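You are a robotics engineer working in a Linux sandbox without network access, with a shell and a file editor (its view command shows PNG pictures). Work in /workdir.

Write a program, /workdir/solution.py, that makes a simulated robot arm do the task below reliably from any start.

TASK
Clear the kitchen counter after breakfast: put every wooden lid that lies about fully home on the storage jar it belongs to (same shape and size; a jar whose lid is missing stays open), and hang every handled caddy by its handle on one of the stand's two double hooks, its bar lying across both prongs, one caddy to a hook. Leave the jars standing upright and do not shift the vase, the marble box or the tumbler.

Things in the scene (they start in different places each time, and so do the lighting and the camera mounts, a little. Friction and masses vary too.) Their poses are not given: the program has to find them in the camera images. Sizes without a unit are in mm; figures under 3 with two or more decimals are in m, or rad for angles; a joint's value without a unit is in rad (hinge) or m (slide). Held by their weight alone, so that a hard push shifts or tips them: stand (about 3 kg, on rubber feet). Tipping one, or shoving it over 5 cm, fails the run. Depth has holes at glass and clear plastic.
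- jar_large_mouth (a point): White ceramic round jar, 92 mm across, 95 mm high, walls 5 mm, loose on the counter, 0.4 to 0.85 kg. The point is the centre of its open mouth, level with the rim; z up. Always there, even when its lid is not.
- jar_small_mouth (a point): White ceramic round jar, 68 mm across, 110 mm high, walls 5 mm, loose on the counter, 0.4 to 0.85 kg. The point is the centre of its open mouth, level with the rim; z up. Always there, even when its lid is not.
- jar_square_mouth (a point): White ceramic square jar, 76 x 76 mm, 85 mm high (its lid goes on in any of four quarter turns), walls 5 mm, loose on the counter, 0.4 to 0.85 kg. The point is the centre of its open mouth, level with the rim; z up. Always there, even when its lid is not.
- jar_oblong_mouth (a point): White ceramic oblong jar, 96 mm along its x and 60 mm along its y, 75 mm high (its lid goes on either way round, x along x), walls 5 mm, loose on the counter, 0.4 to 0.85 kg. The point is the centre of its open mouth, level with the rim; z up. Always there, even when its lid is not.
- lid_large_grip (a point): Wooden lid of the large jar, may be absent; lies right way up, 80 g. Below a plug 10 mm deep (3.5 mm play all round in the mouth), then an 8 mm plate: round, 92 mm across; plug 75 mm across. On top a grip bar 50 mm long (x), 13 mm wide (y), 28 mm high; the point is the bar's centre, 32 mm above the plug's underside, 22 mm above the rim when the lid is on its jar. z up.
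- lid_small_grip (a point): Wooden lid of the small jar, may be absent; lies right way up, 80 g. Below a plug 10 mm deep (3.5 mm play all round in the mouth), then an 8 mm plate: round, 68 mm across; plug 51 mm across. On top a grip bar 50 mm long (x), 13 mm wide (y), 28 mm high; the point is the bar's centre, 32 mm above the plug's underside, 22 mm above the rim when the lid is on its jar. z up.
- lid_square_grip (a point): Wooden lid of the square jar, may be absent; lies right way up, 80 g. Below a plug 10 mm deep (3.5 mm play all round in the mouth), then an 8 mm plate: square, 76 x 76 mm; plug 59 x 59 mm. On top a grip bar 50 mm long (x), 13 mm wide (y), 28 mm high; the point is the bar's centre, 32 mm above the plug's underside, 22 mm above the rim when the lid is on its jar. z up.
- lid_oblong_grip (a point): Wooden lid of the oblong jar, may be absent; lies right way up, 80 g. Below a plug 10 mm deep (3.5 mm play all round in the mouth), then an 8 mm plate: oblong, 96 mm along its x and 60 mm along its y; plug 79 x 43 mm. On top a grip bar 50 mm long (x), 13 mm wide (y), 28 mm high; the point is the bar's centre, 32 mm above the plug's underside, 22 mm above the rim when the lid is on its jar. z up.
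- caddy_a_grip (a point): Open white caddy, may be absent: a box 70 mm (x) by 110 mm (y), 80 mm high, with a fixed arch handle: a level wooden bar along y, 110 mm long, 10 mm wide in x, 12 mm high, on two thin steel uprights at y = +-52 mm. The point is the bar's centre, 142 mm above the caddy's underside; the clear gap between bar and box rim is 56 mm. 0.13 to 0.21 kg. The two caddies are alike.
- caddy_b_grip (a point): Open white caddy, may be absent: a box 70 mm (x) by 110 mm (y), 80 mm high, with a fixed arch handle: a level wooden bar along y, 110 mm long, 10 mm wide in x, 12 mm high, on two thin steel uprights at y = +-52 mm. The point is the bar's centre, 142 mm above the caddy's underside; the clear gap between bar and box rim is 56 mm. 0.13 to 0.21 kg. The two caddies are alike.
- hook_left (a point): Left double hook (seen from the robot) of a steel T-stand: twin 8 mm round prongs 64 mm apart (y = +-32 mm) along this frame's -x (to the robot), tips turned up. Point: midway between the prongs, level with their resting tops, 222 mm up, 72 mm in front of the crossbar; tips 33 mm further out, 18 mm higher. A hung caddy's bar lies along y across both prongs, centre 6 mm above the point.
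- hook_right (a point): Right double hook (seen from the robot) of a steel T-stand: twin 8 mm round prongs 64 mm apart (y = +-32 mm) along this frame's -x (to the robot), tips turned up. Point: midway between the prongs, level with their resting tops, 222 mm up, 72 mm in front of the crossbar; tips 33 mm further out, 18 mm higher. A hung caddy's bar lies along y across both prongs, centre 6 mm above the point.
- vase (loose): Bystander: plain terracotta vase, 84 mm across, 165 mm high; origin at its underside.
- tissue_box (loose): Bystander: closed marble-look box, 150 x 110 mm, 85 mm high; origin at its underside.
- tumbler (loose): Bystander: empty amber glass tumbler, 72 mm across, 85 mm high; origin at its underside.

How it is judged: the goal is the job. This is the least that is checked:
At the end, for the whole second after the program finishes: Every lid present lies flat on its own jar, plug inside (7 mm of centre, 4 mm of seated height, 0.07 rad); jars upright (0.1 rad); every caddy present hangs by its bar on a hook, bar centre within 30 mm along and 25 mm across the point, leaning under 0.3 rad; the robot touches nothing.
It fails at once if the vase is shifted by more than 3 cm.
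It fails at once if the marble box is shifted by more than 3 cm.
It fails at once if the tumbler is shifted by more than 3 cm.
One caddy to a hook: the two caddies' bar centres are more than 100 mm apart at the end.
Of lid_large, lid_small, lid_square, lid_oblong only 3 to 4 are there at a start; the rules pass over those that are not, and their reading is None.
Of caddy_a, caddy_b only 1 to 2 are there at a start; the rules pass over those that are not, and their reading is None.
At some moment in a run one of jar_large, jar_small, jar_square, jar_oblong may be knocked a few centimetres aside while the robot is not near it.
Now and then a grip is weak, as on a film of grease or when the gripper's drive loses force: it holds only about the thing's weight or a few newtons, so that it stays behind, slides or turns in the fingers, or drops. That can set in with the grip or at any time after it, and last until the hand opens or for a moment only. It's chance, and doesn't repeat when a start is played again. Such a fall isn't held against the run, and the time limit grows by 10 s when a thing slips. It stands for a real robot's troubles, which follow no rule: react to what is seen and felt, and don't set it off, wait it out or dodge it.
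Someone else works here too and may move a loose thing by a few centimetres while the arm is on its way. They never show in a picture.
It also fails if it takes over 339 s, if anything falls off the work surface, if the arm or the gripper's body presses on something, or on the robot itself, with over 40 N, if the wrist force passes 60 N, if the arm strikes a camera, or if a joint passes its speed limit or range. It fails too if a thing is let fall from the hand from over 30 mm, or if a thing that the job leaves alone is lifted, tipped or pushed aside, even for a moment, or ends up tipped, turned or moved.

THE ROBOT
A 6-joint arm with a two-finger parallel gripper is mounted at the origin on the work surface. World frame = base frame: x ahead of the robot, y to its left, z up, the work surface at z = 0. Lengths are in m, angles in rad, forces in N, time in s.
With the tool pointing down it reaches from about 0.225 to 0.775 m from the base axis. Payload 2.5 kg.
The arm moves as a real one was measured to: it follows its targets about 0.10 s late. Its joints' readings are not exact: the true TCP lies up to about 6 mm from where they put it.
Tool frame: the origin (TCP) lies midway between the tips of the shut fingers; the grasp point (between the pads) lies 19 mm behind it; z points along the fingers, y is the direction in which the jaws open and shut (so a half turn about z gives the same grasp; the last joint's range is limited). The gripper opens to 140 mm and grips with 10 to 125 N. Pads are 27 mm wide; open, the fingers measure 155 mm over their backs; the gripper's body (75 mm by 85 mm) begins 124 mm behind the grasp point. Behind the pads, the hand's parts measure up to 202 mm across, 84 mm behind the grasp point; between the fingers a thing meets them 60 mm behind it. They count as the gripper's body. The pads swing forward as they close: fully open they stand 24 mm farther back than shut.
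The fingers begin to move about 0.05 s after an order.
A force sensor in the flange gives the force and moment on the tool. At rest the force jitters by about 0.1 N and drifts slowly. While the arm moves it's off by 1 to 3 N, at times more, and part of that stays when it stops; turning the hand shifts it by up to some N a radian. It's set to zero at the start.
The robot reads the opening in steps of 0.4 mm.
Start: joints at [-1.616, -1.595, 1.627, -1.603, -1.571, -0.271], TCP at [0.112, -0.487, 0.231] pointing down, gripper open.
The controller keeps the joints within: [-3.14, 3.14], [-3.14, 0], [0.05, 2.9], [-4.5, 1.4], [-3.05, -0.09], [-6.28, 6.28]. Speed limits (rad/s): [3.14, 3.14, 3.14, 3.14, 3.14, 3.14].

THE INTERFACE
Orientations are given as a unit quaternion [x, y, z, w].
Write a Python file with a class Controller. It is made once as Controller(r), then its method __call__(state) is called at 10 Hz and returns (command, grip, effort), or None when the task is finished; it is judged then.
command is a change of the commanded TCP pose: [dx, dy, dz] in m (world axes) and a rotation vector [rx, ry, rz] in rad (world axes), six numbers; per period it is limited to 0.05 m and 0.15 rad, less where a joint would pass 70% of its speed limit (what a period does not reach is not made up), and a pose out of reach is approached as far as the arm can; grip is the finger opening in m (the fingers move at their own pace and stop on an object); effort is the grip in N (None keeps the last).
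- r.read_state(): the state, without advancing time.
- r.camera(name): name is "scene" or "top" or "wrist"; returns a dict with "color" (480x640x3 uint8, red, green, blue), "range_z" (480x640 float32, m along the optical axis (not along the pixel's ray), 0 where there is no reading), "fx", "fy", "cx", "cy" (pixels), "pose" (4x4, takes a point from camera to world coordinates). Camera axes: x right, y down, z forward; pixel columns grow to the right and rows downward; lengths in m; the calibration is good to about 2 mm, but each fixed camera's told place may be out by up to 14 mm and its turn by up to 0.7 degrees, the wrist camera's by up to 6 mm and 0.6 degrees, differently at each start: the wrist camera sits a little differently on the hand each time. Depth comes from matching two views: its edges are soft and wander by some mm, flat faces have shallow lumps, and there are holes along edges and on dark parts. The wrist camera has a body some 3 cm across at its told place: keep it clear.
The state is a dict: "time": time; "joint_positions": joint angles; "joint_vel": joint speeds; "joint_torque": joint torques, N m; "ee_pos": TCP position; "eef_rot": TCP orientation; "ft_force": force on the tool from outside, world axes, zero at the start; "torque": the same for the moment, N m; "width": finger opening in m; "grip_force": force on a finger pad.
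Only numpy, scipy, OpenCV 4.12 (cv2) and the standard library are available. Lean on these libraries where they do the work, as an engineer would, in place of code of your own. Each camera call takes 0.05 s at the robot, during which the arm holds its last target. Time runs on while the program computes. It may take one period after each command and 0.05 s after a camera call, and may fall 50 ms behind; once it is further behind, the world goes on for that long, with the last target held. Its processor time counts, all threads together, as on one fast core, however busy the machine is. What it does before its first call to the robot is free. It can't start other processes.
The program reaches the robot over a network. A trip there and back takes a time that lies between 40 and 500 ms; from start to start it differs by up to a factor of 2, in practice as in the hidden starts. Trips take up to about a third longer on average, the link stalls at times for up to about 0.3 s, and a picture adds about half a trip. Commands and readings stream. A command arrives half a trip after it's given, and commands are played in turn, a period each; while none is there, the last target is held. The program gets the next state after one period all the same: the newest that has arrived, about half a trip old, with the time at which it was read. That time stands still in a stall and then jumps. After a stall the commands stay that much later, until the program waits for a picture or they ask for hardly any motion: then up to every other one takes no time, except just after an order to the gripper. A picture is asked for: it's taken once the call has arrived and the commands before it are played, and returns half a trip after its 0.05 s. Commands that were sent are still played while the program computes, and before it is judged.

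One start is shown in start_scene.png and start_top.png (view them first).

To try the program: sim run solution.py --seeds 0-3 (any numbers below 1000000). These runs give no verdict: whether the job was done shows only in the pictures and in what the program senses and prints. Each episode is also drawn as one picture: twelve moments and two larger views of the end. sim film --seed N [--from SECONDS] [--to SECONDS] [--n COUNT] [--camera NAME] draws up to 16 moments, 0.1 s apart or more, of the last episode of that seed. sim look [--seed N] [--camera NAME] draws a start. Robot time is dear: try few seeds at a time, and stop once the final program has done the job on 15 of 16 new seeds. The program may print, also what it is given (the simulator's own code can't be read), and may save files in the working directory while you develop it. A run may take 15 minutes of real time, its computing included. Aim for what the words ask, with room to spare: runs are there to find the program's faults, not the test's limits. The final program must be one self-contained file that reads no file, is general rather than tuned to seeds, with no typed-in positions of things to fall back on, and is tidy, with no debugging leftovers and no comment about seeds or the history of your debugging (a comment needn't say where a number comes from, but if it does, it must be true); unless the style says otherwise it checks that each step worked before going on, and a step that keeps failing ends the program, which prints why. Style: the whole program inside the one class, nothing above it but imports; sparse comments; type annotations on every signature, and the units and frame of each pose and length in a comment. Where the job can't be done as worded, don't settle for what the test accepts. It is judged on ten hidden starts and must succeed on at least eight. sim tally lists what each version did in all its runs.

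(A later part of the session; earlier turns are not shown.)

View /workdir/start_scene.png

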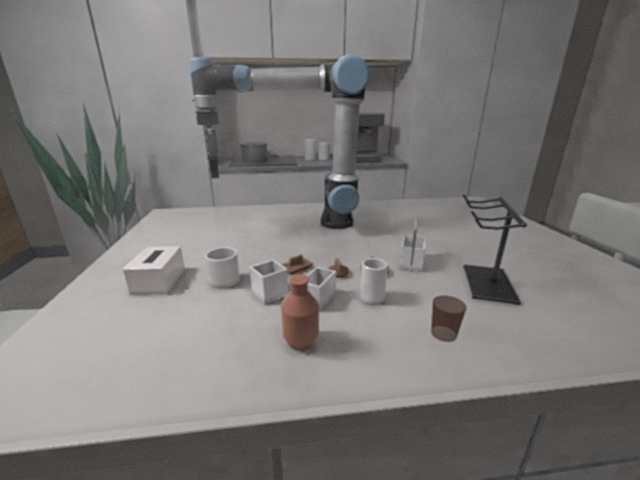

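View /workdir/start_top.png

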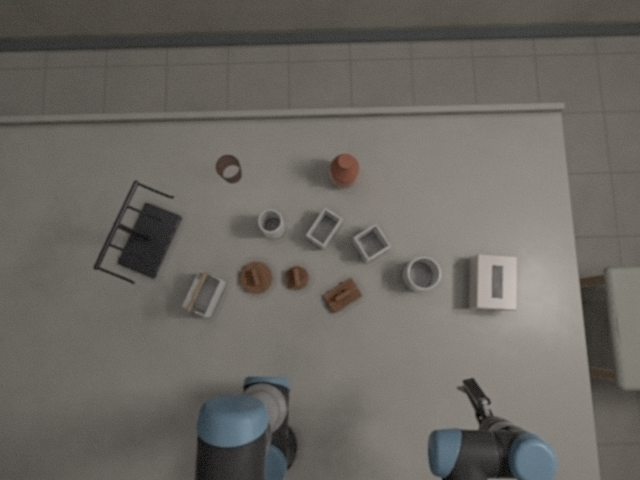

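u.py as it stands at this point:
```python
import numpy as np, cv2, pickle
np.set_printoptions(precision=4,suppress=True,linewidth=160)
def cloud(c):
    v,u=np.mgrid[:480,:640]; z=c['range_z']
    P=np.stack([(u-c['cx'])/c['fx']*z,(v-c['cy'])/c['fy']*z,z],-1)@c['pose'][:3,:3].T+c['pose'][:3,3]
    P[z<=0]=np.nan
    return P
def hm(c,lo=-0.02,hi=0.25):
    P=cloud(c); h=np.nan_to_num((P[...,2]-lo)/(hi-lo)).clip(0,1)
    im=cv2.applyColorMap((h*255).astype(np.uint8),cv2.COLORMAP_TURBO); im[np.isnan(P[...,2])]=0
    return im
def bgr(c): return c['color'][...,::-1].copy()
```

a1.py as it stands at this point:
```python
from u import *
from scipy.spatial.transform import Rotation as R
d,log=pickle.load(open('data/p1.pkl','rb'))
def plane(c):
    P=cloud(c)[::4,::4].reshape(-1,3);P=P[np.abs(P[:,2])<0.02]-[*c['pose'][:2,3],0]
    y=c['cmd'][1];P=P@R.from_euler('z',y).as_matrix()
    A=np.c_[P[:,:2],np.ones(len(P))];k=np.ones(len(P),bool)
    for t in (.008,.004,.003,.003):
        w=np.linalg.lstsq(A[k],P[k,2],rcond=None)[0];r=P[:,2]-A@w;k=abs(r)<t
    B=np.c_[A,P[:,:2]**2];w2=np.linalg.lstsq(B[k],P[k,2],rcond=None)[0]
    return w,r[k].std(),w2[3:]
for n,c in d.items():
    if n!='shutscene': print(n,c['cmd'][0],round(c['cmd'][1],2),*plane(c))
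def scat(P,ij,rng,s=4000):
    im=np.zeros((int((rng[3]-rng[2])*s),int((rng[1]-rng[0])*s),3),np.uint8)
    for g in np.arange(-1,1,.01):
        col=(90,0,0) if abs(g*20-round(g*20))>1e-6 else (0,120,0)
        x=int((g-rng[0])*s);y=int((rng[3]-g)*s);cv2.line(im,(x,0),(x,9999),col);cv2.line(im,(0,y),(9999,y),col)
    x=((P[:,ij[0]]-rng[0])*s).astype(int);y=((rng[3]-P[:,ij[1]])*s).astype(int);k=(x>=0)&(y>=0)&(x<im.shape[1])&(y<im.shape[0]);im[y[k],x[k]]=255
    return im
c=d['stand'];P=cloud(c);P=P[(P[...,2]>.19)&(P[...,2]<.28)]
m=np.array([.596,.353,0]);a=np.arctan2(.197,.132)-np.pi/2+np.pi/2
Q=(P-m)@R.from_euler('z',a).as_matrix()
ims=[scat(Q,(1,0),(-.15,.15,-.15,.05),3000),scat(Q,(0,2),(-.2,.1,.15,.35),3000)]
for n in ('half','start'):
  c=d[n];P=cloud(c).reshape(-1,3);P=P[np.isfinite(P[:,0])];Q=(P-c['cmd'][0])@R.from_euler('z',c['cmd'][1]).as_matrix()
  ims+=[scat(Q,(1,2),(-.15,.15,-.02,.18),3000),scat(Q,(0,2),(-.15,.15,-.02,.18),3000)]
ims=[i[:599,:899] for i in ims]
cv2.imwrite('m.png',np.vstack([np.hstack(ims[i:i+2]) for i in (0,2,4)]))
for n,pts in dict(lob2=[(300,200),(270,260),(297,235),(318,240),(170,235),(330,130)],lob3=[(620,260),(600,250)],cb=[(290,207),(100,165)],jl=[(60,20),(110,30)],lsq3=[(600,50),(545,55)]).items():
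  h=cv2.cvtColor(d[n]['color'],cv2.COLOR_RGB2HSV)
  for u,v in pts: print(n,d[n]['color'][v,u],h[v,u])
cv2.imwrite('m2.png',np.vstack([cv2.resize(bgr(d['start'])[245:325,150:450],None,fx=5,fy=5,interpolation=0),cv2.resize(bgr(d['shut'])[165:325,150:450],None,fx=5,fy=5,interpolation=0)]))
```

```bash
cd /workdir; cat > solution.py <<'E'
from functools import partial
from itertools import product
from operator import itemgetter
from typing import Any, Callable, Generator, Iterable, Optional

import cv2
import numpy as np
from numpy.typing import ArrayLike
from scipy.optimize import least_squares
from scipy.spatial import cKDTree
from scipy.spatial.transform import Rotation


class Controller:
    """Hangs the caddies on the stand and puts the lids on their jars, guided by the wrist camera.

    Lengths are in m, angles in rad, forces in N. A pose is a 4x4 matrix. Poses and points are in
    the counter frame unless noted: the base frame, with z measured from the counter as last seen.
    Hand frame: at the TCP, x as the tool's (the camera's side), z back along the fingers.
    Things' frames have z up. Lid: centre of the plate's top, x along the bar. Jar: centre of the
    mouth. Caddy: centre of the bar, x along it. Stand: midway between the two hook points, x from
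    the tips to the crossbar.
    The steps are generators that yield one command a period and raise RuntimeError if they fail.
    """

    # Jar and lid: half length (m), half width (m), jar height (m), equal positions in a turn.
    ROUND = 12
    SHAPES = {
        "large": (0.046, 0.046, 0.095, ROUND),
        "small": (0.034, 0.034, 0.110, ROUND),
        "square": (0.038, 0.038, 0.085, 4),
        "oblong": (0.048, 0.030, 0.075, 2),
    }
    WALL = 0.005  # m
    PLATE, PLUG, LID_BAR = 0.008, 0.010, 0.028  # m, along the lid's z
    CADDY_HALF = (0.055, 0.035)  # m, along the caddy's x and y
    CADDY_DEPTH = 0.142  # m, from the bar's centre to the underside
    CADDY_BAR = 0.006  # m, half the bar's height
    HOOK_HEIGHT = 0.222  # m, over the counter
    HOOK_Y, PRONG_Y, TIP_X, CROSSBAR_X = 0.085, 0.032, -0.033, 0.072  # m, along the stand's axes

    WIDE, NARROW = 0.140, 0.046  # m, finger openings
    HAND_HALF = (0.030, 0.080)  # m, the open fingers' footprint along the hand's x and y
    LID_GRASP, CADDY_GRASP = 0.006, -0.024  # m, the TCP's z in the thing's frame
    EFFORT = 25.0  # N
    TOUCH, BUMP = 4.0, 25.0  # N
    CLEARANCE = 0.018  # m, under a carried thing
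    TRIES = 5

    def __init__(self, r: Any) -> None:
        cv2.setNumThreads(1)
        self.robot = r
        self.rng = np.random.default_rng(0)
        self.state = r.read_state()
        self.target = self.told_hand()  # commanded hand pose, base frame
        self.yaw = self.heading(self.target)  # its heading, not wrapped
        self.counter_z = 0.0  # m, base frame: takes up the arm's height error
        self.told_mount = self.mount = np.eye(4)  # wrist camera's pose, hand frame
        self.opening = self.WIDE
        self.holding = False
        self.lids: dict[str, np.ndarray] = {}
        self.jars: dict[str, np.ndarray] = {}
        self.caddies: list[np.ndarray] = []
        self.stand: Optional[np.ndarray] = None
        self.clutter = np.empty((0, 3))  # points on whatever stands on the counter
        self.steps = self.job()

    def __call__(self, state: dict) -> Optional[tuple[np.ndarray, float, float]]:
        self.state = state
        try:
            return next(self.steps), self.opening, self.EFFORT
        except StopIteration:
            self.say("finished: every lid is seen seated and every caddy is seen hanging")
        except RuntimeError as error:
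            self.say(f"stopped: {error}")
        return None

    def say(self, text: str) -> None:
        print(f"{self.state['time']:6.1f} s  {text}")

    # ---- The job ----

    def job(self) -> Generator:
        self.calibrate()
        tries: dict[str, int] = {}
        kinds: set[str] = set()
        caddy_count = 1
        while True:
            yield from self.survey()
            kinds |= set(self.lids)
            caddy_count = max(caddy_count, len(self.caddies))
            if not (yield from self.work(tries)):
                break
        faults = [f"the {name} failed {tries[name]} times" for name, _ in self.chores()]
        faults += [f"the {kind} lid is lost" for kind in kinds - set(self.lids)]
        faults += [f"the {kind} jar is not found" for kind in kinds - set(self.jars)]
        if len(kinds) < 3:
            faults.append("fewer than three lids are found")
        if len(self.caddies) < caddy_count:
            faults.append("a caddy is not found upright")
        if self.stand is None:
            faults.append("the stand is not found")
        if faults:
            raise RuntimeError("; ".join(sorted(set(faults))))

    def work(self, tries: dict[str, int]) -> Generator:
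        """Does every chore that has tries left; returns whether there was any."""
        worked = False
        while chores := [c for c in self.chores() if tries.get(c[0], 0) < self.TRIES]:
            name, chore = chores[0]
            tries[name] = tries.get(name, 0) + 1
            worked = True
            try:
                yield from chore()
            except RuntimeError as error:
                self.say(f"{name}: {error}")
                if self.holding:
                    raise
                yield from self.release()
                break
        return worked

    def chores(self) -> list[tuple[str, Callable]]:
        """What is left to do: the tall caddies first, and short ways before long ones."""
        found = []
        for caddy, side in product(self.caddies, self.free_hooks()):
            if not any(self.hangs(caddy, either) for either in (1, -1)):
                way = self.apart(caddy, self.hook(side))
                if self.hook_blocked(caddy, side):
                    way += 1.0
                found.append((0, way, "caddy", partial(self.hang_caddy, caddy, side)))
        for kind, lid in self.lids.items():
            if kind in self.jars and not self.seated(kind, lid):
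                found.append((1, self.apart(lid, self.jars[kind]), f"{kind} lid", partial(self.close_jar, kind)))
        return [chore[2:] for chore in sorted(found, key=itemgetter(0, 1))]

    def survey(self) -> Generator:
        """Sweeps the camera over the counter in front of the robot and notes all it finds."""
        self.opening = self.WIDE
        bearings = np.linspace(-0.9, 0.9, 5) * (1 if self.target[1, 3] < 0 else -1)
        views = []
        for bearing in bearings:
            yield from self.travel(self.pose(yaw=bearing) @ self.pose(0.48, 0, 0.35))
            if not views:
                self.clutter = np.empty((0, 3))
            views.append((yield from self.look()))
        self.lids = self.best_of(lid for view in views for lid in self.find_lids(view, self.SHAPES))
        self.jars |= self.best_of(jar for view in views for jar in self.find_jars(view, self.SHAPES))
        self.stand = self.best_of(stand for view in views for stand in self.find_stand(view)).get("stand")
        self.caddies = []
        for caddy in (caddy for view in reversed(views) for caddy in self.find_caddies(view)):
            if all(self.apart(caddy, other) > 0.065 for other in self.caddies):
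                self.caddies.append(caddy)
        self.say(f"seen: lids {sorted(self.lids)}, caddies {len(self.caddies)}")

    def best_of(self, sightings: Iterable[tuple]) -> dict[str, np.ndarray]:
        """From (score, name, pose) sightings, the best pose for each name and each place."""
        best: dict[str, np.ndarray] = {}
        for _, name, pose in sorted(sightings, key=itemgetter(0), reverse=True):
            if name not in best and all(self.apart(pose, other) > 0.02 for other in best.values()):
                best[name] = pose
        return best

    # ---- Lids ----

    def seated(self, kind: str, lid: np.ndarray) -> bool:
        # Level at this height means the plug is in. The jar may since have been knocked aside.
        gap = lid[2, 3] - self.PLATE - self.SHAPES[kind][2]
        return abs(gap) < 0.003 and self.tilt(lid) < 0.05 and self.apart(lid, self.jars[kind]) < 0.07

    def close_jar(self, kind: str) -> Generator:
        def sight(view: dict) -> list[np.ndarray]:
            return [pose for _, name, pose in self.find_lids(view, self.SHAPES) if name == kind]

        half, depth = self.SHAPES[kind][:2], self.LID_GRASP + self.PLATE + self.PLUG
        grasp = yield from self.pick(self.lids[kind], sight, self.LID_GRASP, self.LID_BAR)
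        self.forget(grasp, half, depth)
        try:
            yield from self.move(grasp @ self.pose(z=self.CLEARANCE))
            lookout = self.lookout(kind, depth)
            yield from self.carry(lookout, half, depth)
            for _ in range(3):
                yield from self.move(lookout)
                if (yield from self.insert(kind)):
                    break
                self.say(f"{kind} lid: it met the rim")
                yield from self.move(self.at_height(self.hand(), lookout[2, 3]))
            else:
                raise RuntimeError("it does not go in")
        except RuntimeError:
            yield from self.put_back(grasp, half, depth)
            raise
        yield from self.release()
        lid = self.lids[kind] = self.nearest(sight((yield from self.look())), self.jars[kind])
        if not self.seated(kind, lid):
            raise RuntimeError("it is not seated")
        offset = 1000 * (np.linalg.inv(self.jars[kind]) @ lid)[:3, 3]  # mm, jar frame
        self.say(f"{kind} lid seated: {np.hypot(*offset[:2]):.1f} mm off centre, "
                 f"{offset[2] - 1000 * self.PLATE:+.1f} mm high, tilted {self.tilt(lid):.3f} rad")

    def lookout(self, kind: str, depth: float) -> np.ndarray:
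        """A hand pose beside the jar from which one picture shows its mouth and the held lid."""
        jar, (radius, _, height, turns) = self.jars[kind], self.SHAPES[kind]
        options = []
        for bearing in np.linspace(0, 2 * np.pi, 16, endpoint=False):
            spot = self.pose(*jar[:2, 3], yaw=bearing) @ self.pose(-2 * radius - 0.03)
            under = self.highest([spot], (radius, radius))
            for yaw in self.heading(jar) + np.arange(turns) * 2 * np.pi / turns:
                if np.cos(yaw - bearing) > 0.3:
                    cost = self.apart(spot, self.hand()) + 2 * under + 0.04 * abs(self.wrap(yaw - self.yaw))
                    cost += 3 * max(0.0, np.hypot(*spot[:2, 3]) - 0.65)
                    options.append((cost, self.pose(*spot[:2, 3], max(height, under) + self.CLEARANCE + depth, yaw)))
        return min(options, key=itemgetter(0))[1]

    def insert(self, kind: str) -> Generator:
        """Takes the held lid from the lookout into its jar; returns whether it went home."""
        view = yield from self.look()
        self.jars[kind] = self.nearest([jar for _, _, jar in self.find_jars(view, [kind])], self.jars[kind])
        seat = self.seat_pose(view, kind)
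        yield from self.move(self.at_height(seat, max(self.hand()[2, 3], seat[2, 3] + self.PLUG + 0.012)))
        yield from self.move(self.pose(z=self.PLUG + 0.005) @ seat)
        seat = self.seat_pose((yield from self.look()), kind)
        yield from self.move(self.pose(z=self.PLUG + 0.002) @ seat)
        yield from self.feel_down(seat[2, 3] - 0.002)
        return self.hand()[2, 3] < seat[2, 3] + 0.004

    def seat_pose(self, view: dict, kind: str) -> np.ndarray:
        """The hand pose that seats the lid, given how it now lies in the fingers."""
        hand = view["hand"]
        wood = view["xyz"][view["wood"] & view["firm"]]
        sighting = self.fit_lid(view, wood[np.linalg.norm(wood - hand[:3, 3], axis=1) < 0.06], [kind], hand)
        if sighting is None or sighting[0] < 0.2:
            raise RuntimeError("it is not seen in the hand")
        held = np.linalg.inv(hand) @ sighting[2]  # hand frame
        if self.tilt(held) < 0.04:
            held = self.pose(*held[:3, 3], self.heading(held))
        lid, turns = hand @ held, self.SHAPES[kind][3]
        goal = self.jars[kind] @ self.pose(z=self.PLATE)
        twist = self.heading(lid) - self.heading(goal)
        if turns != self.ROUND:
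            twist -= self.wrap(twist * turns) / turns
        return goal @ self.pose(yaw=twist) @ np.linalg.inv(held)

    # ---- Caddies ----

    def hook(self, side: int) -> np.ndarray:
        """The hook point's pose; side is 1 for the left hook, -1 for the right."""
        return self.stand @ self.pose(y=side * self.HOOK_Y)

    def free_hooks(self) -> list[int]:
        if self.stand is None:
            return []
        return [side for side in (1, -1) if not any(self.hangs(caddy, side) for caddy in self.caddies)]

    def hangs(self, caddy: np.ndarray, side: int) -> bool:
        bar = np.linalg.inv(self.hook(side) @ self.pose(z=self.CADDY_BAR)) @ caddy
        return bool(np.all(np.abs(bar[:3, 3]) < (0.024, 0.020, 0.007))) and abs(bar[1, 0]) > 0.95

    def by_hook(self, side: int, out: float, up: float) -> np.ndarray:
        """The hand pose that holds a caddy's bar `out` in front of and `up` above its resting place."""
        return self.either_way(self.hook(side) @ self.pose(-out, 0, self.CADDY_BAR + self.CADDY_GRASP + up, np.pi / 2))

    def hook_blocked(self, caddy: np.ndarray, side: int) -> bool:
        """Whether the other caddy stands in this one's way to the hook."""
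        lane = self.hook(side) @ self.pose(-0.045)
        bar = np.outer(np.linspace(-1, 1, 12), (self.CADDY_HALF[0], 0, 0))
        return any(
            np.all(np.abs(self.transform(np.linalg.inv(lane) @ other, bar)[:, :2]) < (0.095, 0.07), axis=1).any()
            for other in self.caddies if other is not caddy
        )

    def hang_caddy(self, caddy: np.ndarray, side: int) -> Generator:
        half, depth = self.CADDY_HALF, self.CADDY_DEPTH + self.CADDY_GRASP
        out, up = 0.090, 0.033  # m: the box clear of the tips, the prongs midway between bar and rim
        grasp = yield from self.pick(caddy, self.find_caddies, self.CADDY_GRASP, self.CADDY_BAR)
        self.forget(grasp, half, depth)
        try:
            yield from self.carry(self.by_hook(side, out, up), half, depth)
            view = yield from self.look()
            self.stand = self.nearest([pose for _, _, pose in self.find_stand(view, self.stand)], self.stand)
            slip = np.linalg.inv(self.caddy_slip(view))
            yield from self.move(self.by_hook(side, out - 0.02, up) @ slip)
            yield from self.move(self.by_hook(side, 0, up) @ slip, 0.07)
            yield from self.move(self.by_hook(side, 0, 0.015) @ slip)
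            slip = np.linalg.inv(self.caddy_slip((yield from self.look())))
            yield from self.move(self.by_hook(side, 0, 0.004) @ slip)
            yield from self.feel_down(self.hand()[2, 3] - 0.008)
        except RuntimeError:
            if self.holding and self.apart(self.hand(), self.hook(side)) < out - 0.01:
                yield from self.move(self.at_height(self.hand(), self.by_hook(side, out, up)[2, 3]))
                yield from self.move(self.by_hook(side, out, up), 0.07)
            yield from self.put_back(grasp, half, depth)
            raise
        yield from self.release()
        hung = self.nearest(self.find_caddies((yield from self.look())), self.hook(side))
        if not self.hangs(hung, side):
            raise RuntimeError("it does not hang on the hook")
        self.caddies = [hung if other is caddy else other for other in self.caddies]
        offset = 1000 * (np.linalg.inv(self.hook(side)) @ hung)[:3, 3]  # mm, hook frame
        self.say(f"caddy hung: bar at {offset.round(1)} mm from the hook point")

    def caddy_slip(self, view: dict) -> np.ndarray:
        """How far the held bar lies from its planned place, as a shift in the hand frame."""
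        points = self.transform(np.linalg.inv(view["hand"]), view["xyz"][view["wood"] & view["firm"]])
        bar = points[np.all(np.abs(points - (0.05, 0, 0.02)) < (0.03, 0.01, 0.035), axis=1)]
        if len(bar) < 60:
            raise RuntimeError("it is not seen in the hand")
        slope, top = np.polyfit(bar[:, 0], bar[:, 2], 1)
        if abs(slope) > 0.25:
            raise RuntimeError("it has turned in the fingers")
        if abs(slope) < 0.1:
            top = np.median(bar[:, 2])
        return self.pose(np.percentile(bar[:, 0], 99) - self.CADDY_HALF[0], 0, top - self.CADDY_BAR + self.CADDY_GRASP)

    # ---- Handling ----

    def pick(self, thing: np.ndarray, sight: Callable, grasp_z: float, top_z: float) -> Generator:
        """Grips a thing by its bar and returns the hand's pose. The heights are in the thing's frame."""
        self.opening = self.WIDE
        above = self.pose(*thing[:3, 3], self.heading(thing)) @ self.pose(z=top_z + 0.08)
        yield from self.travel(self.either_way(above))
        for attempt in range(5):
            seen = self.nearest(sight((yield from self.look())), thing)
            moved = self.apart(seen, thing)
            thing = seen if self.tilt(seen) > 0.06 else self.pose(*seen[:3, 3], self.heading(seen))
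            grasp = self.either_way(thing @ self.pose(z=grasp_z))
            if attempt and moved < 0.004:
                break
            hover = grasp @ self.pose(z=top_z - grasp_z + 0.03)
            self.opening = self.NARROW
            yield from self.move(self.at_height(hover, self.hand()[2, 3]))
            yield from self.fingers(self.NARROW)
            yield from self.move(hover)
        else:
            raise RuntimeError("it keeps moving")
        yield from self.move(grasp, 0.07)
        yield from self.fingers(0.0)
        if not 0.007 < self.state["width"] < 0.018:
            raise RuntimeError(f"the fingers shut to {1000 * self.state['width']:.0f} mm, not on its bar")
        self.holding = True
        return grasp

    def put_back(self, grasp: np.ndarray, half: ArrayLike, depth: float) -> Generator:
        if self.holding:
            yield from self.carry(self.pose(z=0.025) @ grasp, half, depth)
            yield from self.feel_down(grasp[2, 3])
            self.holding = False

    def release(self) -> Generator:
        self.holding = False
        yield from self.fingers(max(self.opening, self.NARROW))
        yield from self.move(self.hand() @ self.pose(z=0.075))

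    def fingers(self, opening: float) -> Generator:
        """Waits until the fingers have reached the opening or rest on a thing."""
        self.opening = opening
        resting = 0
        for _ in range(40):
            before = self.state
            if abs(before["width"] - opening) < 0.002 or resting >= 2:
                return
            yield np.zeros(6)
            if self.state["time"] > before["time"] and opening < self.state["width"] < self.NARROW - 0.004:
                resting = resting + 1 if abs(self.state["width"] - before["width"]) < 0.0005 else 0
        raise RuntimeError("the fingers are stuck")

    # ---- Ways through the clutter ----
    # `half` is a load's half size along the hand's x and y, `depth` its extent below the TCP.

    def highest(self, poses: Iterable[np.ndarray], half: ArrayLike) -> float:
        """Height of the tallest thing within 10 mm of the footprint at any of these poses."""
        return max(self.clutter[self.covered(pose, np.add(half, 0.01)), 2].max(initial=0.0) for pose in poses)

    def covered(self, pose: np.ndarray, half: np.ndarray) -> np.ndarray:
        local = np.abs(self.planar((*pose[:2, 3], self.heading(pose)), self.clutter))
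        return (local[:, 0] < half[0]) & (local[:, 1] < half[1])

    def forget(self, grasp: np.ndarray, half: ArrayLike, depth: float) -> None:
        above = self.transform(np.linalg.inv(grasp), self.clutter)[:, 2] > -depth
        self.clutter = self.clutter[~(above & self.covered(grasp, np.add(half, 0.012)))]

    def between(self, start: np.ndarray, end: np.ndarray) -> list[np.ndarray]:
        turn = self.wrap(self.heading(end) - self.heading(start))
        first = np.array([*start[:3, 3], self.heading(start)])
        last = np.array([*end[:3, 3], first[3] + turn])
        return [self.pose(*step) for step in np.linspace(first, last, 2 + int(self.apart(start, end) / 0.02 + abs(turn) / 0.3))]

    def travel(self, goal: np.ndarray) -> Generator:
        """Takes the empty hand over the clutter to the goal, or as close above it as is clear."""
        start = self.hand()
        clear = self.highest(self.between(start, goal), self.HAND_HALF) + 0.03
        yield from self.move(self.at_height(start, max(clear, start[2, 3])))
        yield from self.move(self.at_height(goal, max(clear, goal[2, 3])), 0.28)
        yield from self.move(self.at_height(goal, max(self.highest([goal], self.HAND_HALF) + 0.02, goal[2, 3])))

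    def carry(self, goal: np.ndarray, half: ArrayLike, depth: float) -> Generator:
        """Takes a load to the goal, low over the counter where a short detour allows it."""
        start = self.hand()
        routes = []
        for pulls in product((0.0, 0.05, 0.1, 0.16), repeat=2):
            vias = [self.pose(*(-pull * end[:2, 3] / np.hypot(*end[:2, 3]))) @ end for pull, end in zip(pulls, (start, goal))]
            if any(pull and np.hypot(*via[:2, 3]) < 0.3 for pull, via in zip(pulls, vias)):
                continue
            legs = list(zip([start, *vias], [*vias, goal]))
            under = max(self.highest(self.between(*leg), half) for leg in legs)
            routes.append((sum(self.apart(*leg) for leg in legs) + 5 * under, under, [start, *vias, goal]))
        _, under, route = min(routes, key=itemgetter(0))
        for stop in route:
            yield from self.move(self.at_height(stop, under + self.CLEARANCE + depth))
        yield from self.move(goal)

    # ---- Motion ----

    def told_hand(self) -> np.ndarray:
        """The hand's pose in the base frame, as the arm reads it."""
        pose = self.pose(*self.state["ee_pos"])
        pose[:3, :3] = Rotation.from_quat(self.state["eef_rot"]).as_matrix() * (1, -1, -1)
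        return pose

    def hand(self) -> np.ndarray:
        return self.pose(z=-self.counter_z) @ self.target

    def command(self, pose: np.ndarray) -> Generator:
        if self.holding and self.state["width"] < 0.005:
            self.holding = False
            raise RuntimeError("it slipped out of the fingers")
        last, self.target = self.target, self.pose(z=self.counter_z) @ pose
        self.yaw += self.wrap(self.heading(pose) - self.yaw)
        turn = Rotation.from_matrix(pose[:3, :3] @ last[:3, :3].T).as_rotvec()
        yield np.concatenate([self.target[:3, 3] - last[:3, 3], turn])

    def move(self, goal: np.ndarray, speed: float = 0.16) -> Generator:
        """Moves in a straight line at this mean speed (m/s), and backs off from a collision."""
        start, end = (np.r_[p[:3, 3], Rotation.from_matrix(p[:3, :3]).as_euler("ZYX")] for p in (self.hand(), goal))
        start[3], end[3] = self.yaw, self.yaw + self.wrap(end[3] - self.yaw)
        if not self.holding and abs(end[3]) > 4.0 and abs(end[3] - start[3]) > 0.5:
            end[3] -= np.sign(end[3]) * 2 * np.pi  # unwinds the last joint
        distance, turn = np.linalg.norm((end - start).reshape(2, 3), axis=1)
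        if distance < 0.0001 and turn < 0.001:
            return
        swing = abs(np.arctan2(end[1], end[0]) - np.arctan2(start[1], start[0]))
        seconds = max(distance / speed, 2.2 * np.sqrt(distance), turn / 0.9, (turn + swing) / 1.25)
        force, path = self.state["ft_force"], [self.hand()]
        for phase in np.linspace(0, np.pi, int(10 * seconds) + 2)[1:]:
            path.append(self.pose(*(start + (end - start) * (1 - np.cos(phase)) / 2)))
            yield from self.command(path[-1])
            if np.linalg.norm(self.state["ft_force"]) > np.linalg.norm(force) + self.BUMP:
                for pose in path[-2:-10:-1]:
                    yield from self.command(pose)
                raise RuntimeError("the hand ran into something")

    def feel_down(self, lowest: float) -> Generator:
        """Lowers the TCP to this height or until contact, never far ahead of the delayed readings."""
        resting = self.state["ft_force"][2]
        for _ in range(150):
            height = self.state["ee_pos"][2] - self.counter_z
            if self.state["ft_force"][2] - resting > self.TOUCH or height < lowest + 0.0003:
                yield from self.command(self.at_height(self.hand(), height))
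                return
            now = self.hand()[2, 3]
            yield from self.command(self.at_height(self.hand(), min(now, max(lowest, now - 0.001, height - 0.0025))))
        raise RuntimeError("the hand does not come down")

    # ---- Camera ----

    def calibrate(self) -> None:
        """Corrects the wrist camera's told mount by the outline of the open fingertips."""
        shot = self.robot.camera("wrist")
        self.told_mount = self.mount = np.linalg.inv(self.told_hand()) @ shot["pose"]
        zoom = 3
        grey = cv2.resize(cv2.cvtColor(shot["color"], cv2.COLOR_RGB2GRAY), None, fx=zoom, fy=zoom)
        inner = self.state["width"] / 2

        def outline(change: ArrayLike, side: int, length: float, margin: float) -> np.ndarray:
            corners = product((-0.0135 - margin, 0.0135 + margin),
                              (side * (inner - margin), side * (inner + 0.0075 + margin)),
                              (0.024 - margin, 0.024 + length))  # a finger's end, hand frame
            x, y, z = self.transform(np.linalg.inv(self.pose(*change) @ self.told_mount), np.array(list(corners))).T
            pixels = np.c_[shot["fx"] * x / z + shot["cx"], shot["fy"] * y / z + shot["cy"]]
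            return cv2.convexHull(np.float32((pixels + 0.5) * zoom - 0.5))

        def misfit(change: np.ndarray) -> list[float]:
            hulls = {side: outline(change, side, 0.08, 0) for side in (1, -1)}
            return [cv2.pointPolygonTest(hulls[side], pixel, True) / zoom for side, pixel in edges]

        edges = []
        for side in (1, -1):
            window = cv2.fillConvexPoly(np.zeros_like(grey), np.int32(outline((), side, 0.01, 0.01)), 1) > 0
            level, _ = cv2.threshold(grey[window], 0, 1, cv2.THRESH_OTSU)
            edges += [(side, (float(u), float(v))) for v, u in np.argwhere(self.border(grey > level) & window)[::3]]
        change = np.full(4, 1e-3)
        for scale in (3.0, 0.5):
            fit = least_squares(misfit, change, partial(approx_fprime, f=misfit, epsilon=1e-4), loss="cauchy", f_scale=scale, x_scale=0.003)
            change = fit.x
        if np.median(np.abs(fit.fun)) < 0.8 and np.linalg.norm(change[:3]) < 0.015:
            self.mount = self.pose(*change) @ self.told_mount
        else:
            self.say("the fingertips are not seen clearly: keeping the camera's told mount")

    def look(self) -> Generator:
        for _ in range(3):
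            yield from self.command(self.hand())
        shot = self.robot.camera("wrist")
        told = shot["pose"] @ np.linalg.inv(self.told_mount)
        if np.abs(told - self.target).max() > 0.005:  # the arm cut a command short
            self.target = told
        view = self.develop(shot, told)
        if not self.holding:
            points = view["xyz"][view["firm"]]
            cells = np.round(points[(points[:, 2] > 0.012) & (points[:, 2] < 0.27)] / 0.005).astype(int)
            cells = np.vstack([cells, np.round(self.clutter / 0.005).astype(int)])
            self.clutter = 0.005 * cells[np.unique(cells @ (1 << 40, 1 << 20, 1), return_index=True)[1]]
        yield from self.command(self.hand())
        return view

    def develop(self, shot: dict, told: np.ndarray) -> dict:
        """Turns a picture from the hand pose `told` (base frame) into per-pixel points and masks."""
        depth = shot["range_z"]
        v, u = np.indices(depth.shape, dtype=np.float32)
        rays = np.dstack([(u - shot["cx"]) / shot["fx"], (v - shot["cy"]) / shot["fy"], np.ones_like(u)])
        local = cv2.transform(rays * depth[..., None], self.mount[:3])  # hand frame
        x, y, z = np.abs(local[..., 0]), np.abs(local[..., 1]), local[..., 2]
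        pads = (x < 0.018) & (np.abs(y - self.state["width"] / 2 - 0.005) < 0.007) & (z > 0)
        own = self.grow((depth > 0) & (pads | (x < 0.05) & (y < 0.11) & (z > 0.055)), 5)
        valid = (depth > 0) & ~own

        # The view is turned about the TCP until the counter is level.
        sample = self.transform(told, local[::6, ::6][valid[::6, ::6]])
        centre, normal = self.fit_plane(sample[np.abs(sample[:, 2]) < 0.03], 0.003)
        height = (told[:3, 3] - centre) @ normal
        self.counter_z = told[2, 3] - height
        hand = self.at_height(told, height)
        level = hand.copy()
        level[:3, :3] = Rotation.from_rotvec(np.cross(normal, (0, 0, 1))).as_matrix() @ hand[:3, :3]
        xyz = cv2.transform(local, level[:3])
        eye = level @ self.mount

        counter = (valid & (np.abs(xyz[..., 2]) < 0.004))[::6, ::6]
        colour = cv2.GaussianBlur(np.float32(shot["color"]), (3, 3), 0)
        red, _, blue = cv2.split(colour / np.median(colour[::6, ::6][counter], axis=0))
        wood = cv2.medianBlur(np.uint8(red - blue > 0.1 * (red + blue) + 0.01), 3) > 0
        near = cv2.erode(np.where(depth > 0, depth, np.float32(9)), None)
        firm = valid & (cv2.dilate(depth, None) - near < 0.04 * depth)  # not on a smeared depth edge
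        return {"hand": hand, "xyz": xyz, "valid": valid, "firm": firm, "wood": wood, "eye": eye[:3, 3],
                "wood_edge": rays[self.border(wood) & ~own] @ eye[:3, :3].T}

    # ---- Finding things ----
    # A sighting is (score, name, pose); the score is the share of the thing's outline that is seen.

    def find_lids(self, view: dict, kinds: Iterable[str]) -> list[tuple]:
        points = view["xyz"][view["wood"] & view["firm"]][::2]
        found = []
        while len(points) > 100:
            offset = points - points[points[:, 2].argmax()]
            near = np.linalg.norm(offset, axis=1) < 0.065
            used = near & (offset[:, 2] > -0.008)
            sighting = self.fit_lid(view, points[near], kinds)
            if sighting and sighting[0] > 0.45:
                found.append(sighting)
                local = self.transform(np.linalg.inv(sighting[2]), points)
                used |= (self.outside(sighting[1], local[:, :2]) < 0.004) & (local[:, 2] > -0.012)
            points = points[~used]
        return found

    def fit_lid(self, view: dict, points: np.ndarray, kinds: Iterable[str],
                hand: Optional[np.ndarray] = None) -> Optional[tuple]:
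        """Fits a lid to wooden points: plate and bar by depth, outline by colour. `hand` holds it, if given."""
        if len(points) < 100:
            return None
        centre, normal = self.fit_plane(points, 0.002)
        if hand is None:
            bar = points[np.abs((points - centre) @ normal - self.LID_BAR + 0.001) < 0.005]
            if len(bar) < 20:
                return None
            bar = bar[np.linalg.norm(bar - bar[bar[:, 2].argmax()], axis=1) < 0.055]
            middle = bar.mean(axis=0)
            along = np.linalg.svd(bar - middle, full_matrices=False)[2][0]
        else:
            middle, along = hand[:3, 3], hand[:3, 0]
        plate = self.pose(*(middle - (middle - centre) @ normal * normal))
        across = np.cross(normal, along) / np.linalg.norm(np.cross(normal, along))
        plate[:3, :3] = np.c_[np.cross(across, normal), across, normal]

        # Where the rays along the wood's edge cross the plate's top and bottom, plate frame.
        eye, rays = self.transform(np.linalg.inv(plate), view["eye"]), view["wood_edge"] @ plate[:3, :3]
        top, bottom = (eye[:2] + rays[:, :2] * (z - eye[2]) / rays[:, 2:] for z in (0, -self.PLATE))

        def misfit(place: np.ndarray, kind: str, use: np.ndarray) -> np.ndarray:
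            return np.minimum(*(self.outside(kind, self.planar(place, face[use])) for face in (top, bottom)))

        found = []
        for kind in kinds:
            use = np.flatnonzero(np.abs(self.outside(kind, top)) < 0.012)
            if len(use) < 60:
                continue
            place, error = self.refine(partial(misfit, kind=kind, use=use), np.zeros(3), self.SHAPES[kind][3] != self.ROUND)
            x, y = self.planar(place, top[use[np.abs(error) < 0.0012]]).T
            sectors = np.histogram(np.arctan2(y, x), 48, (-np.pi, np.pi))[0]
            found.append((np.mean(sectors > 1), kind, plate @ self.pose(*place[:2], yaw=place[2])))
        return max(found, key=itemgetter(0), default=None)

    def find_jars(self, view: dict, kinds: Iterable[str]) -> list[tuple]:
        """Open jars, found by their rims and then fitted to the walls that face the camera."""
        points = view["xyz"][view["valid"] & ~view["wood"] & (view["xyz"][..., 2] > 0.05)]
        walls = view["xyz"][view["firm"] & ~view["wood"] & (view["xyz"][..., 2] > 0.025)]

        def off_rim(kind: str, xy: np.ndarray) -> np.ndarray:
            return self.outside(kind, xy) + self.WALL / 2

        def off_wall(place: np.ndarray, kind: str, near: np.ndarray, face: np.ndarray) -> np.ndarray:
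            return off_rim(kind, self.planar(place, near)) - face * self.WALL / 2

        found = []
        for kind in kinds:
            _, _, height, turns = self.SHAPES[kind]
            rim = points[np.abs(points[:, 2] - height + 0.005) < 0.010]
            yaws = [0.0] if turns == self.ROUND else np.arange(0, 2 * np.pi / turns, 0.1)
            score, place = self.match(rim, partial(off_rim, kind), 0.06, yaws)
            if score < 0.75:
                continue
            near = walls[(np.abs(off_rim(kind, self.planar(place, walls))) < 0.007) & (walls[:, 2] < height + 0.004)]
            closer = near + 0.001 * (view["eye"] - near)
            face = np.sign(off_rim(kind, self.planar(place, closer)) - off_rim(kind, self.planar(place, near)))
            face[near[:, 2] > height - 0.004] = 0  # 1: outer wall, -1: inner wall, 0: rim
            if len(near) > 100:
                place, _ = self.refine(partial(off_wall, kind=kind, near=near, face=face), place, len(yaws) > 1)
            found.append((score, kind, self.pose(*place[:2], height, place[2])))
        return found

    def find_stand(self, view: dict, guess: Optional[np.ndarray] = None) -> list[tuple]:
        def off_rods(xy: np.ndarray) -> np.ndarray:
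            x, y = xy[:, 0], np.abs(xy[:, 1])
            prong = np.hypot(x - x.clip(self.TIP_X, self.CROSSBAR_X), np.abs(y - self.HOOK_Y) - self.PRONG_Y)
            crossbar = np.hypot(x - self.CROSSBAR_X, (y - self.HOOK_Y - self.PRONG_Y).clip(0))
            return np.minimum(prong, crossbar)

        rods = view["xyz"][view["valid"] & ~view["wood"] & (np.abs(view["xyz"][..., 2] - self.HOOK_HEIGHT - 0.008) < 0.018)]
        start = None if guess is None else np.array([*guess[:2, 3], self.heading(guess)])
        score, place = self.match(rods, off_rods, 0.15, np.arange(0, 2 * np.pi, 0.07), start)
        if score < (0.6 if guess is None else 0.3):
            return []
        return [(score, "stand", self.pose(*place[:2], self.HOOK_HEIGHT, place[2]))]

    def find_caddies(self, view: dict) -> list[np.ndarray]:
        """Poses of the upright caddies whose whole bar is in view."""
        mask = view["wood"] & view["firm"] & (view["xyz"][..., 2] > 0.13)
        count, labels = cv2.connectedComponents(np.uint8(self.grow(mask, 3)))
        points, labels = view["xyz"][mask], labels[mask]
        found = []
        for label in range(1, count):
            bar = points[labels == label]
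            centre, size, degrees = cv2.minAreaRect(np.float32(bar[:, :2]))
            if len(bar) > 60 and 0.098 < max(size) < 0.122 and min(size) < 0.02:
                yaw = np.radians(degrees) + (np.pi / 2 if size[1] > size[0] else 0)
                found.append(self.pose(*centre, np.percentile(bar[:, 2], 70) - self.CADDY_BAR, yaw))
        return found

    # ---- Fitting ----
    # A `place` is (x, y, yaw) of a thing's frame in the frame of the points.

    def match(self, points: np.ndarray, distance: Callable, radius: float, yaws: ArrayLike,
              place: Optional[np.ndarray] = None) -> tuple[float, np.ndarray]:
        """Finds, seen from above, the thin figure on which `distance` is zero: (share seen, place)."""
        if len(points) < 80:
            return 0.0, np.zeros(3)
        cell = 0.003
        ticks = cell * np.arange(-int(radius / cell), int(radius / cell) + 1)
        grid = np.stack(np.meshgrid(ticks, ticks), axis=-1).reshape(-1, 2)
        if place is None:
            corner = points[:, :2].min(axis=0) - radius
            cells = np.round((points[:, :2] - corner) / cell).astype(int)
            image = np.zeros(cells.max(axis=0)[::-1] + len(ticks) // 2 + 2, np.float32)
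            image[cells[:, 1], cells[:, 0]] = 1
            peaks = []
            for yaw in yaws:
                off = np.abs(distance(self.planar((0, 0, yaw), grid))).reshape(len(ticks), -1)
                on, beside = off < 0.0035, (off > 0.007) & (off < 0.014)
                template = np.float32(on / on.sum() - beside / beside.sum())
                _, peak, _, at = cv2.minMaxLoc(cv2.matchTemplate(image, template, cv2.TM_CCORR))
                peaks.append((peak, *(corner + cell * np.array(at) + ticks[-1]), yaw))
            place = np.array(max(peaks)[1:])
        near = points[np.abs(distance(self.planar(place, points))) < 0.012]
        if len(near) < 80:
            return 0.0, place

        def misfit(trial: np.ndarray) -> np.ndarray:
            return distance(self.planar(trial, near))

        place, _ = self.refine(misfit, place, len(yaws) > 1, 0.004)
        gaps, _ = cKDTree(self.planar(place, near)).query(grid[np.abs(distance(grid)) < cell / 2])
        return float(np.mean(gaps < 0.003)), place

    @staticmethod
    def refine(misfit: Callable, place: np.ndarray, turns: bool, scale: float = 0.001) -> tuple[np.ndarray, np.ndarray]:
        """Robust least squares on a place, with its yaw free only if it `turns`: (place, errors)."""
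        free = np.diag([1.0, 1.0, 20.0])[:3 if turns else 2]

        def shifted(change: np.ndarray) -> np.ndarray:
            return misfit(place + change @ free) / scale

        fit = least_squares(shifted, np.zeros(len(free)), loss="soft_l1", x_scale=0.003, ftol=1e-3, max_nfev=15)
        fit = least_squares(shifted, fit.x, loss="cauchy", x_scale=0.003, ftol=1e-4, max_nfev=15)
        return place + fit.x @ free, fit.fun * scale

    def fit_plane(self, points: np.ndarray, tolerance: float) -> tuple[np.ndarray, np.ndarray]:
        """The plane that most points lie on, by RANSAC: (a point on it, its upward normal)."""
        a, b, c = points[self.rng.integers(len(points), size=(3, 80))]
        normals = np.cross(b - a, c - a)
        sample = points[::1 + len(points) // 500]
        votes = np.abs(sample @ normals.T - (a * normals).sum(axis=1)) < tolerance * np.linalg.norm(normals, axis=1)
        best = votes.sum(axis=0).argmax()
        centre, normal = a[best], normals[best] / np.linalg.norm(normals[best])
        for _ in range(3):
            inliers = np.float64(points[np.abs((points - centre) @ normal) < tolerance])
            centre = inliers.mean(axis=0)
            normal = np.linalg.eigh(np.cov(inliers.T))[1][:, 0]
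        return centre, normal if normal[2] > 0 else -normal

    def outside(self, kind: str, xy: np.ndarray) -> np.ndarray:
        """Signed distance of points (lid or jar frame) from the outline of that kind."""
        half_x, half_y, _, turns = self.SHAPES[kind]
        if turns == self.ROUND:
            return np.hypot(xy[:, 0], xy[:, 1]) - half_x
        return np.maximum(np.abs(xy[:, 0]) - half_x, np.abs(xy[:, 1]) - half_y)

    # ---- Geometry ----

    def nearest(self, poses: list[np.ndarray], expected: np.ndarray) -> np.ndarray:
        gaps = [self.apart(pose, expected) for pose in poses]
        if min(gaps, default=1.0) > 0.09:
            raise RuntimeError("not seen where it was expected")
        return poses[int(np.argmin(gaps))]

    def either_way(self, pose: np.ndarray) -> np.ndarray:
        """The hand pose or its half turn: the nearer one, favouring a camera that faces outward."""
        yaw, outward = self.heading(pose), np.arctan2(pose[1, 3], pose[0, 3])
        return pose if np.cos(yaw - self.yaw) + 0.8 * np.cos(yaw - outward) > 0 else pose @ self.pose(yaw=np.pi)

    def at_height(self, pose: np.ndarray, z: float) -> np.ndarray:
        return self.pose(z=z - pose[2, 3]) @ pose

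    @staticmethod
    def pose(x: float = 0.0, y: float = 0.0, z: float = 0.0,
             yaw: float = 0.0, pitch: float = 0.0, roll: float = 0.0) -> np.ndarray:
        pose = np.eye(4)
        pose[:3, :3] = Rotation.from_euler("ZYX", (yaw, pitch, roll)).as_matrix()
        pose[:3, 3] = x, y, z
        return pose

    @staticmethod
    def transform(pose: np.ndarray, points: np.ndarray) -> np.ndarray:
        return points @ pose[:3, :3].T + pose[:3, 3]

    @staticmethod
    def planar(place: ArrayLike, points: np.ndarray) -> np.ndarray:
        """The points' x and y in the frame at this place."""
        cos, sin = np.cos(place[2]), np.sin(place[2])
        return (points[:, :2] - np.array(place[:2])) @ np.array([[cos, -sin], [sin, cos]])

    @staticmethod
    def apart(a: np.ndarray, b: np.ndarray) -> float:
        return float(np.linalg.norm(a[:2, 3] - b[:2, 3]))

    @staticmethod
    def heading(pose: np.ndarray) -> float:
        return float(np.arctan2(pose[1, 0], pose[0, 0]))

    @staticmethod
    def tilt(pose: np.ndarray) -> float:
        return float(np.arccos(np.clip(pose[2, 2], -1, 1)))

    @staticmethod
    def wrap(angle: float) -> float:
        return (angle + np.pi) % (2 * np.pi) - np.pi

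    @staticmethod
    def grow(mask: np.ndarray, pixels: int) -> np.ndarray:
        return cv2.dilate(np.uint8(mask), None, iterations=pixels) > 0

    @staticmethod
    def border(mask: np.ndarray) -> np.ndarray:
        """The pixels on both sides of a mask's edge."""
        return cv2.morphologyEx(np.uint8(mask), cv2.MORPH_GRADIENT, cv2.getStructuringElement(cv2.MORPH_CROSS, (3, 3))) > 0
E
sed -i 's/import least_squares/import approx_fprime, least_squares/' solution.py
cat > a2.py <<'E'
from u import *
import time
from solution import Controller
d,log=pickle.load(open('data/p1.pkl','rb'))
class Rb:
    def read_state(s): return d['start']['st']
    def camera(s,n): return d['start']
C=Controller(Rb());t=time.process_time();C.calibrate();print(C.mount@np.linalg.inv(C.told_mount),time.process_time()-t)
res={}
for n,c in d.items():
    if n=='shutscene':continue
    C.state=c['st'];T=[time.process_time()]
    v=C.develop(c,c['pose']@np.linalg.inv(C.told_mount));T.append(time.process_time())
    L=[('L'+k,s,p) for s,k,p in C.find_lids(v,C.SHAPES)];T.append(time.process_time())
    L+=[('J'+k,s,p) for s,k,p in C.find_jars(v,C.SHAPES)];T.append(time.process_time())
    L+=[(k,s,p) for s,k,p in C.find_stand(v)];T.append(time.process_time())
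    L+=[('C%d'%(p[1,3]>.25),1,p) for p in C.find_caddies(v)];T.append(time.process_time())
    print(n,np.diff(T),C.counter_z)
    for k,s,p in L: res.setdefault(k,[]).append(f"{n:8s} {s:.2f} {(p[:3,3]*1000).round(1)} yaw {C.heading(p)%np.pi:.3f} tilt {C.tilt(p):.3f}")
for k in sorted(res): print(k);print('\n'.join(res[k]))
E
OMP_NUM_THREADS=1 python3 a2.py
```

```text
[[ 1.      0.003  -0.     -0.0017]
 [-0.003   1.      0.      0.    ]
 [-0.      0.      1.     -0.0055]
 [ 0.      0.      0.      1.    ]] 0.09384557900000001
start [0.0321 0.0026 0.0482 0.0007 0.0008] -0.007176102661398787
job [0.0208 0.0326 0.0566 0.0005 0.0006] -0.007099354135833985
jl [0.0172 0.0605 0.0628 0.0008 0.0007] -0.007063453589320673
jsm [0.0169 0.0629 0.0689 0.0005 0.0007] -0.007087577670487066
Traceback (most recent call last):
  File "/workdir/a2.py", line 17, in <module>
    L+=[('C%d'%(p[1,3]>.25),1,p) for p in C.find_caddies(v)];T.append(time.process_time())
                                          ~~~~~~~~~~~~~~^^^
  File "/workdir/solution.py", line 652, in find_caddies
    centre, size, degrees = cv2.minAreaRect(np.float32(bar[:, :2]))
                            ~~~~~~~~~~~~~~~^^^^^^^^^^^^^^^^^^^^^^^^
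cv2.error: OpenCV(4.12.0) /io/opencv/modules/imgproc/src/convhull.cpp:143: error: (-215:Assertion failed) total >= 0 && (depth == CV_32F || depth == CV_32S) in function 'convexHull'
```

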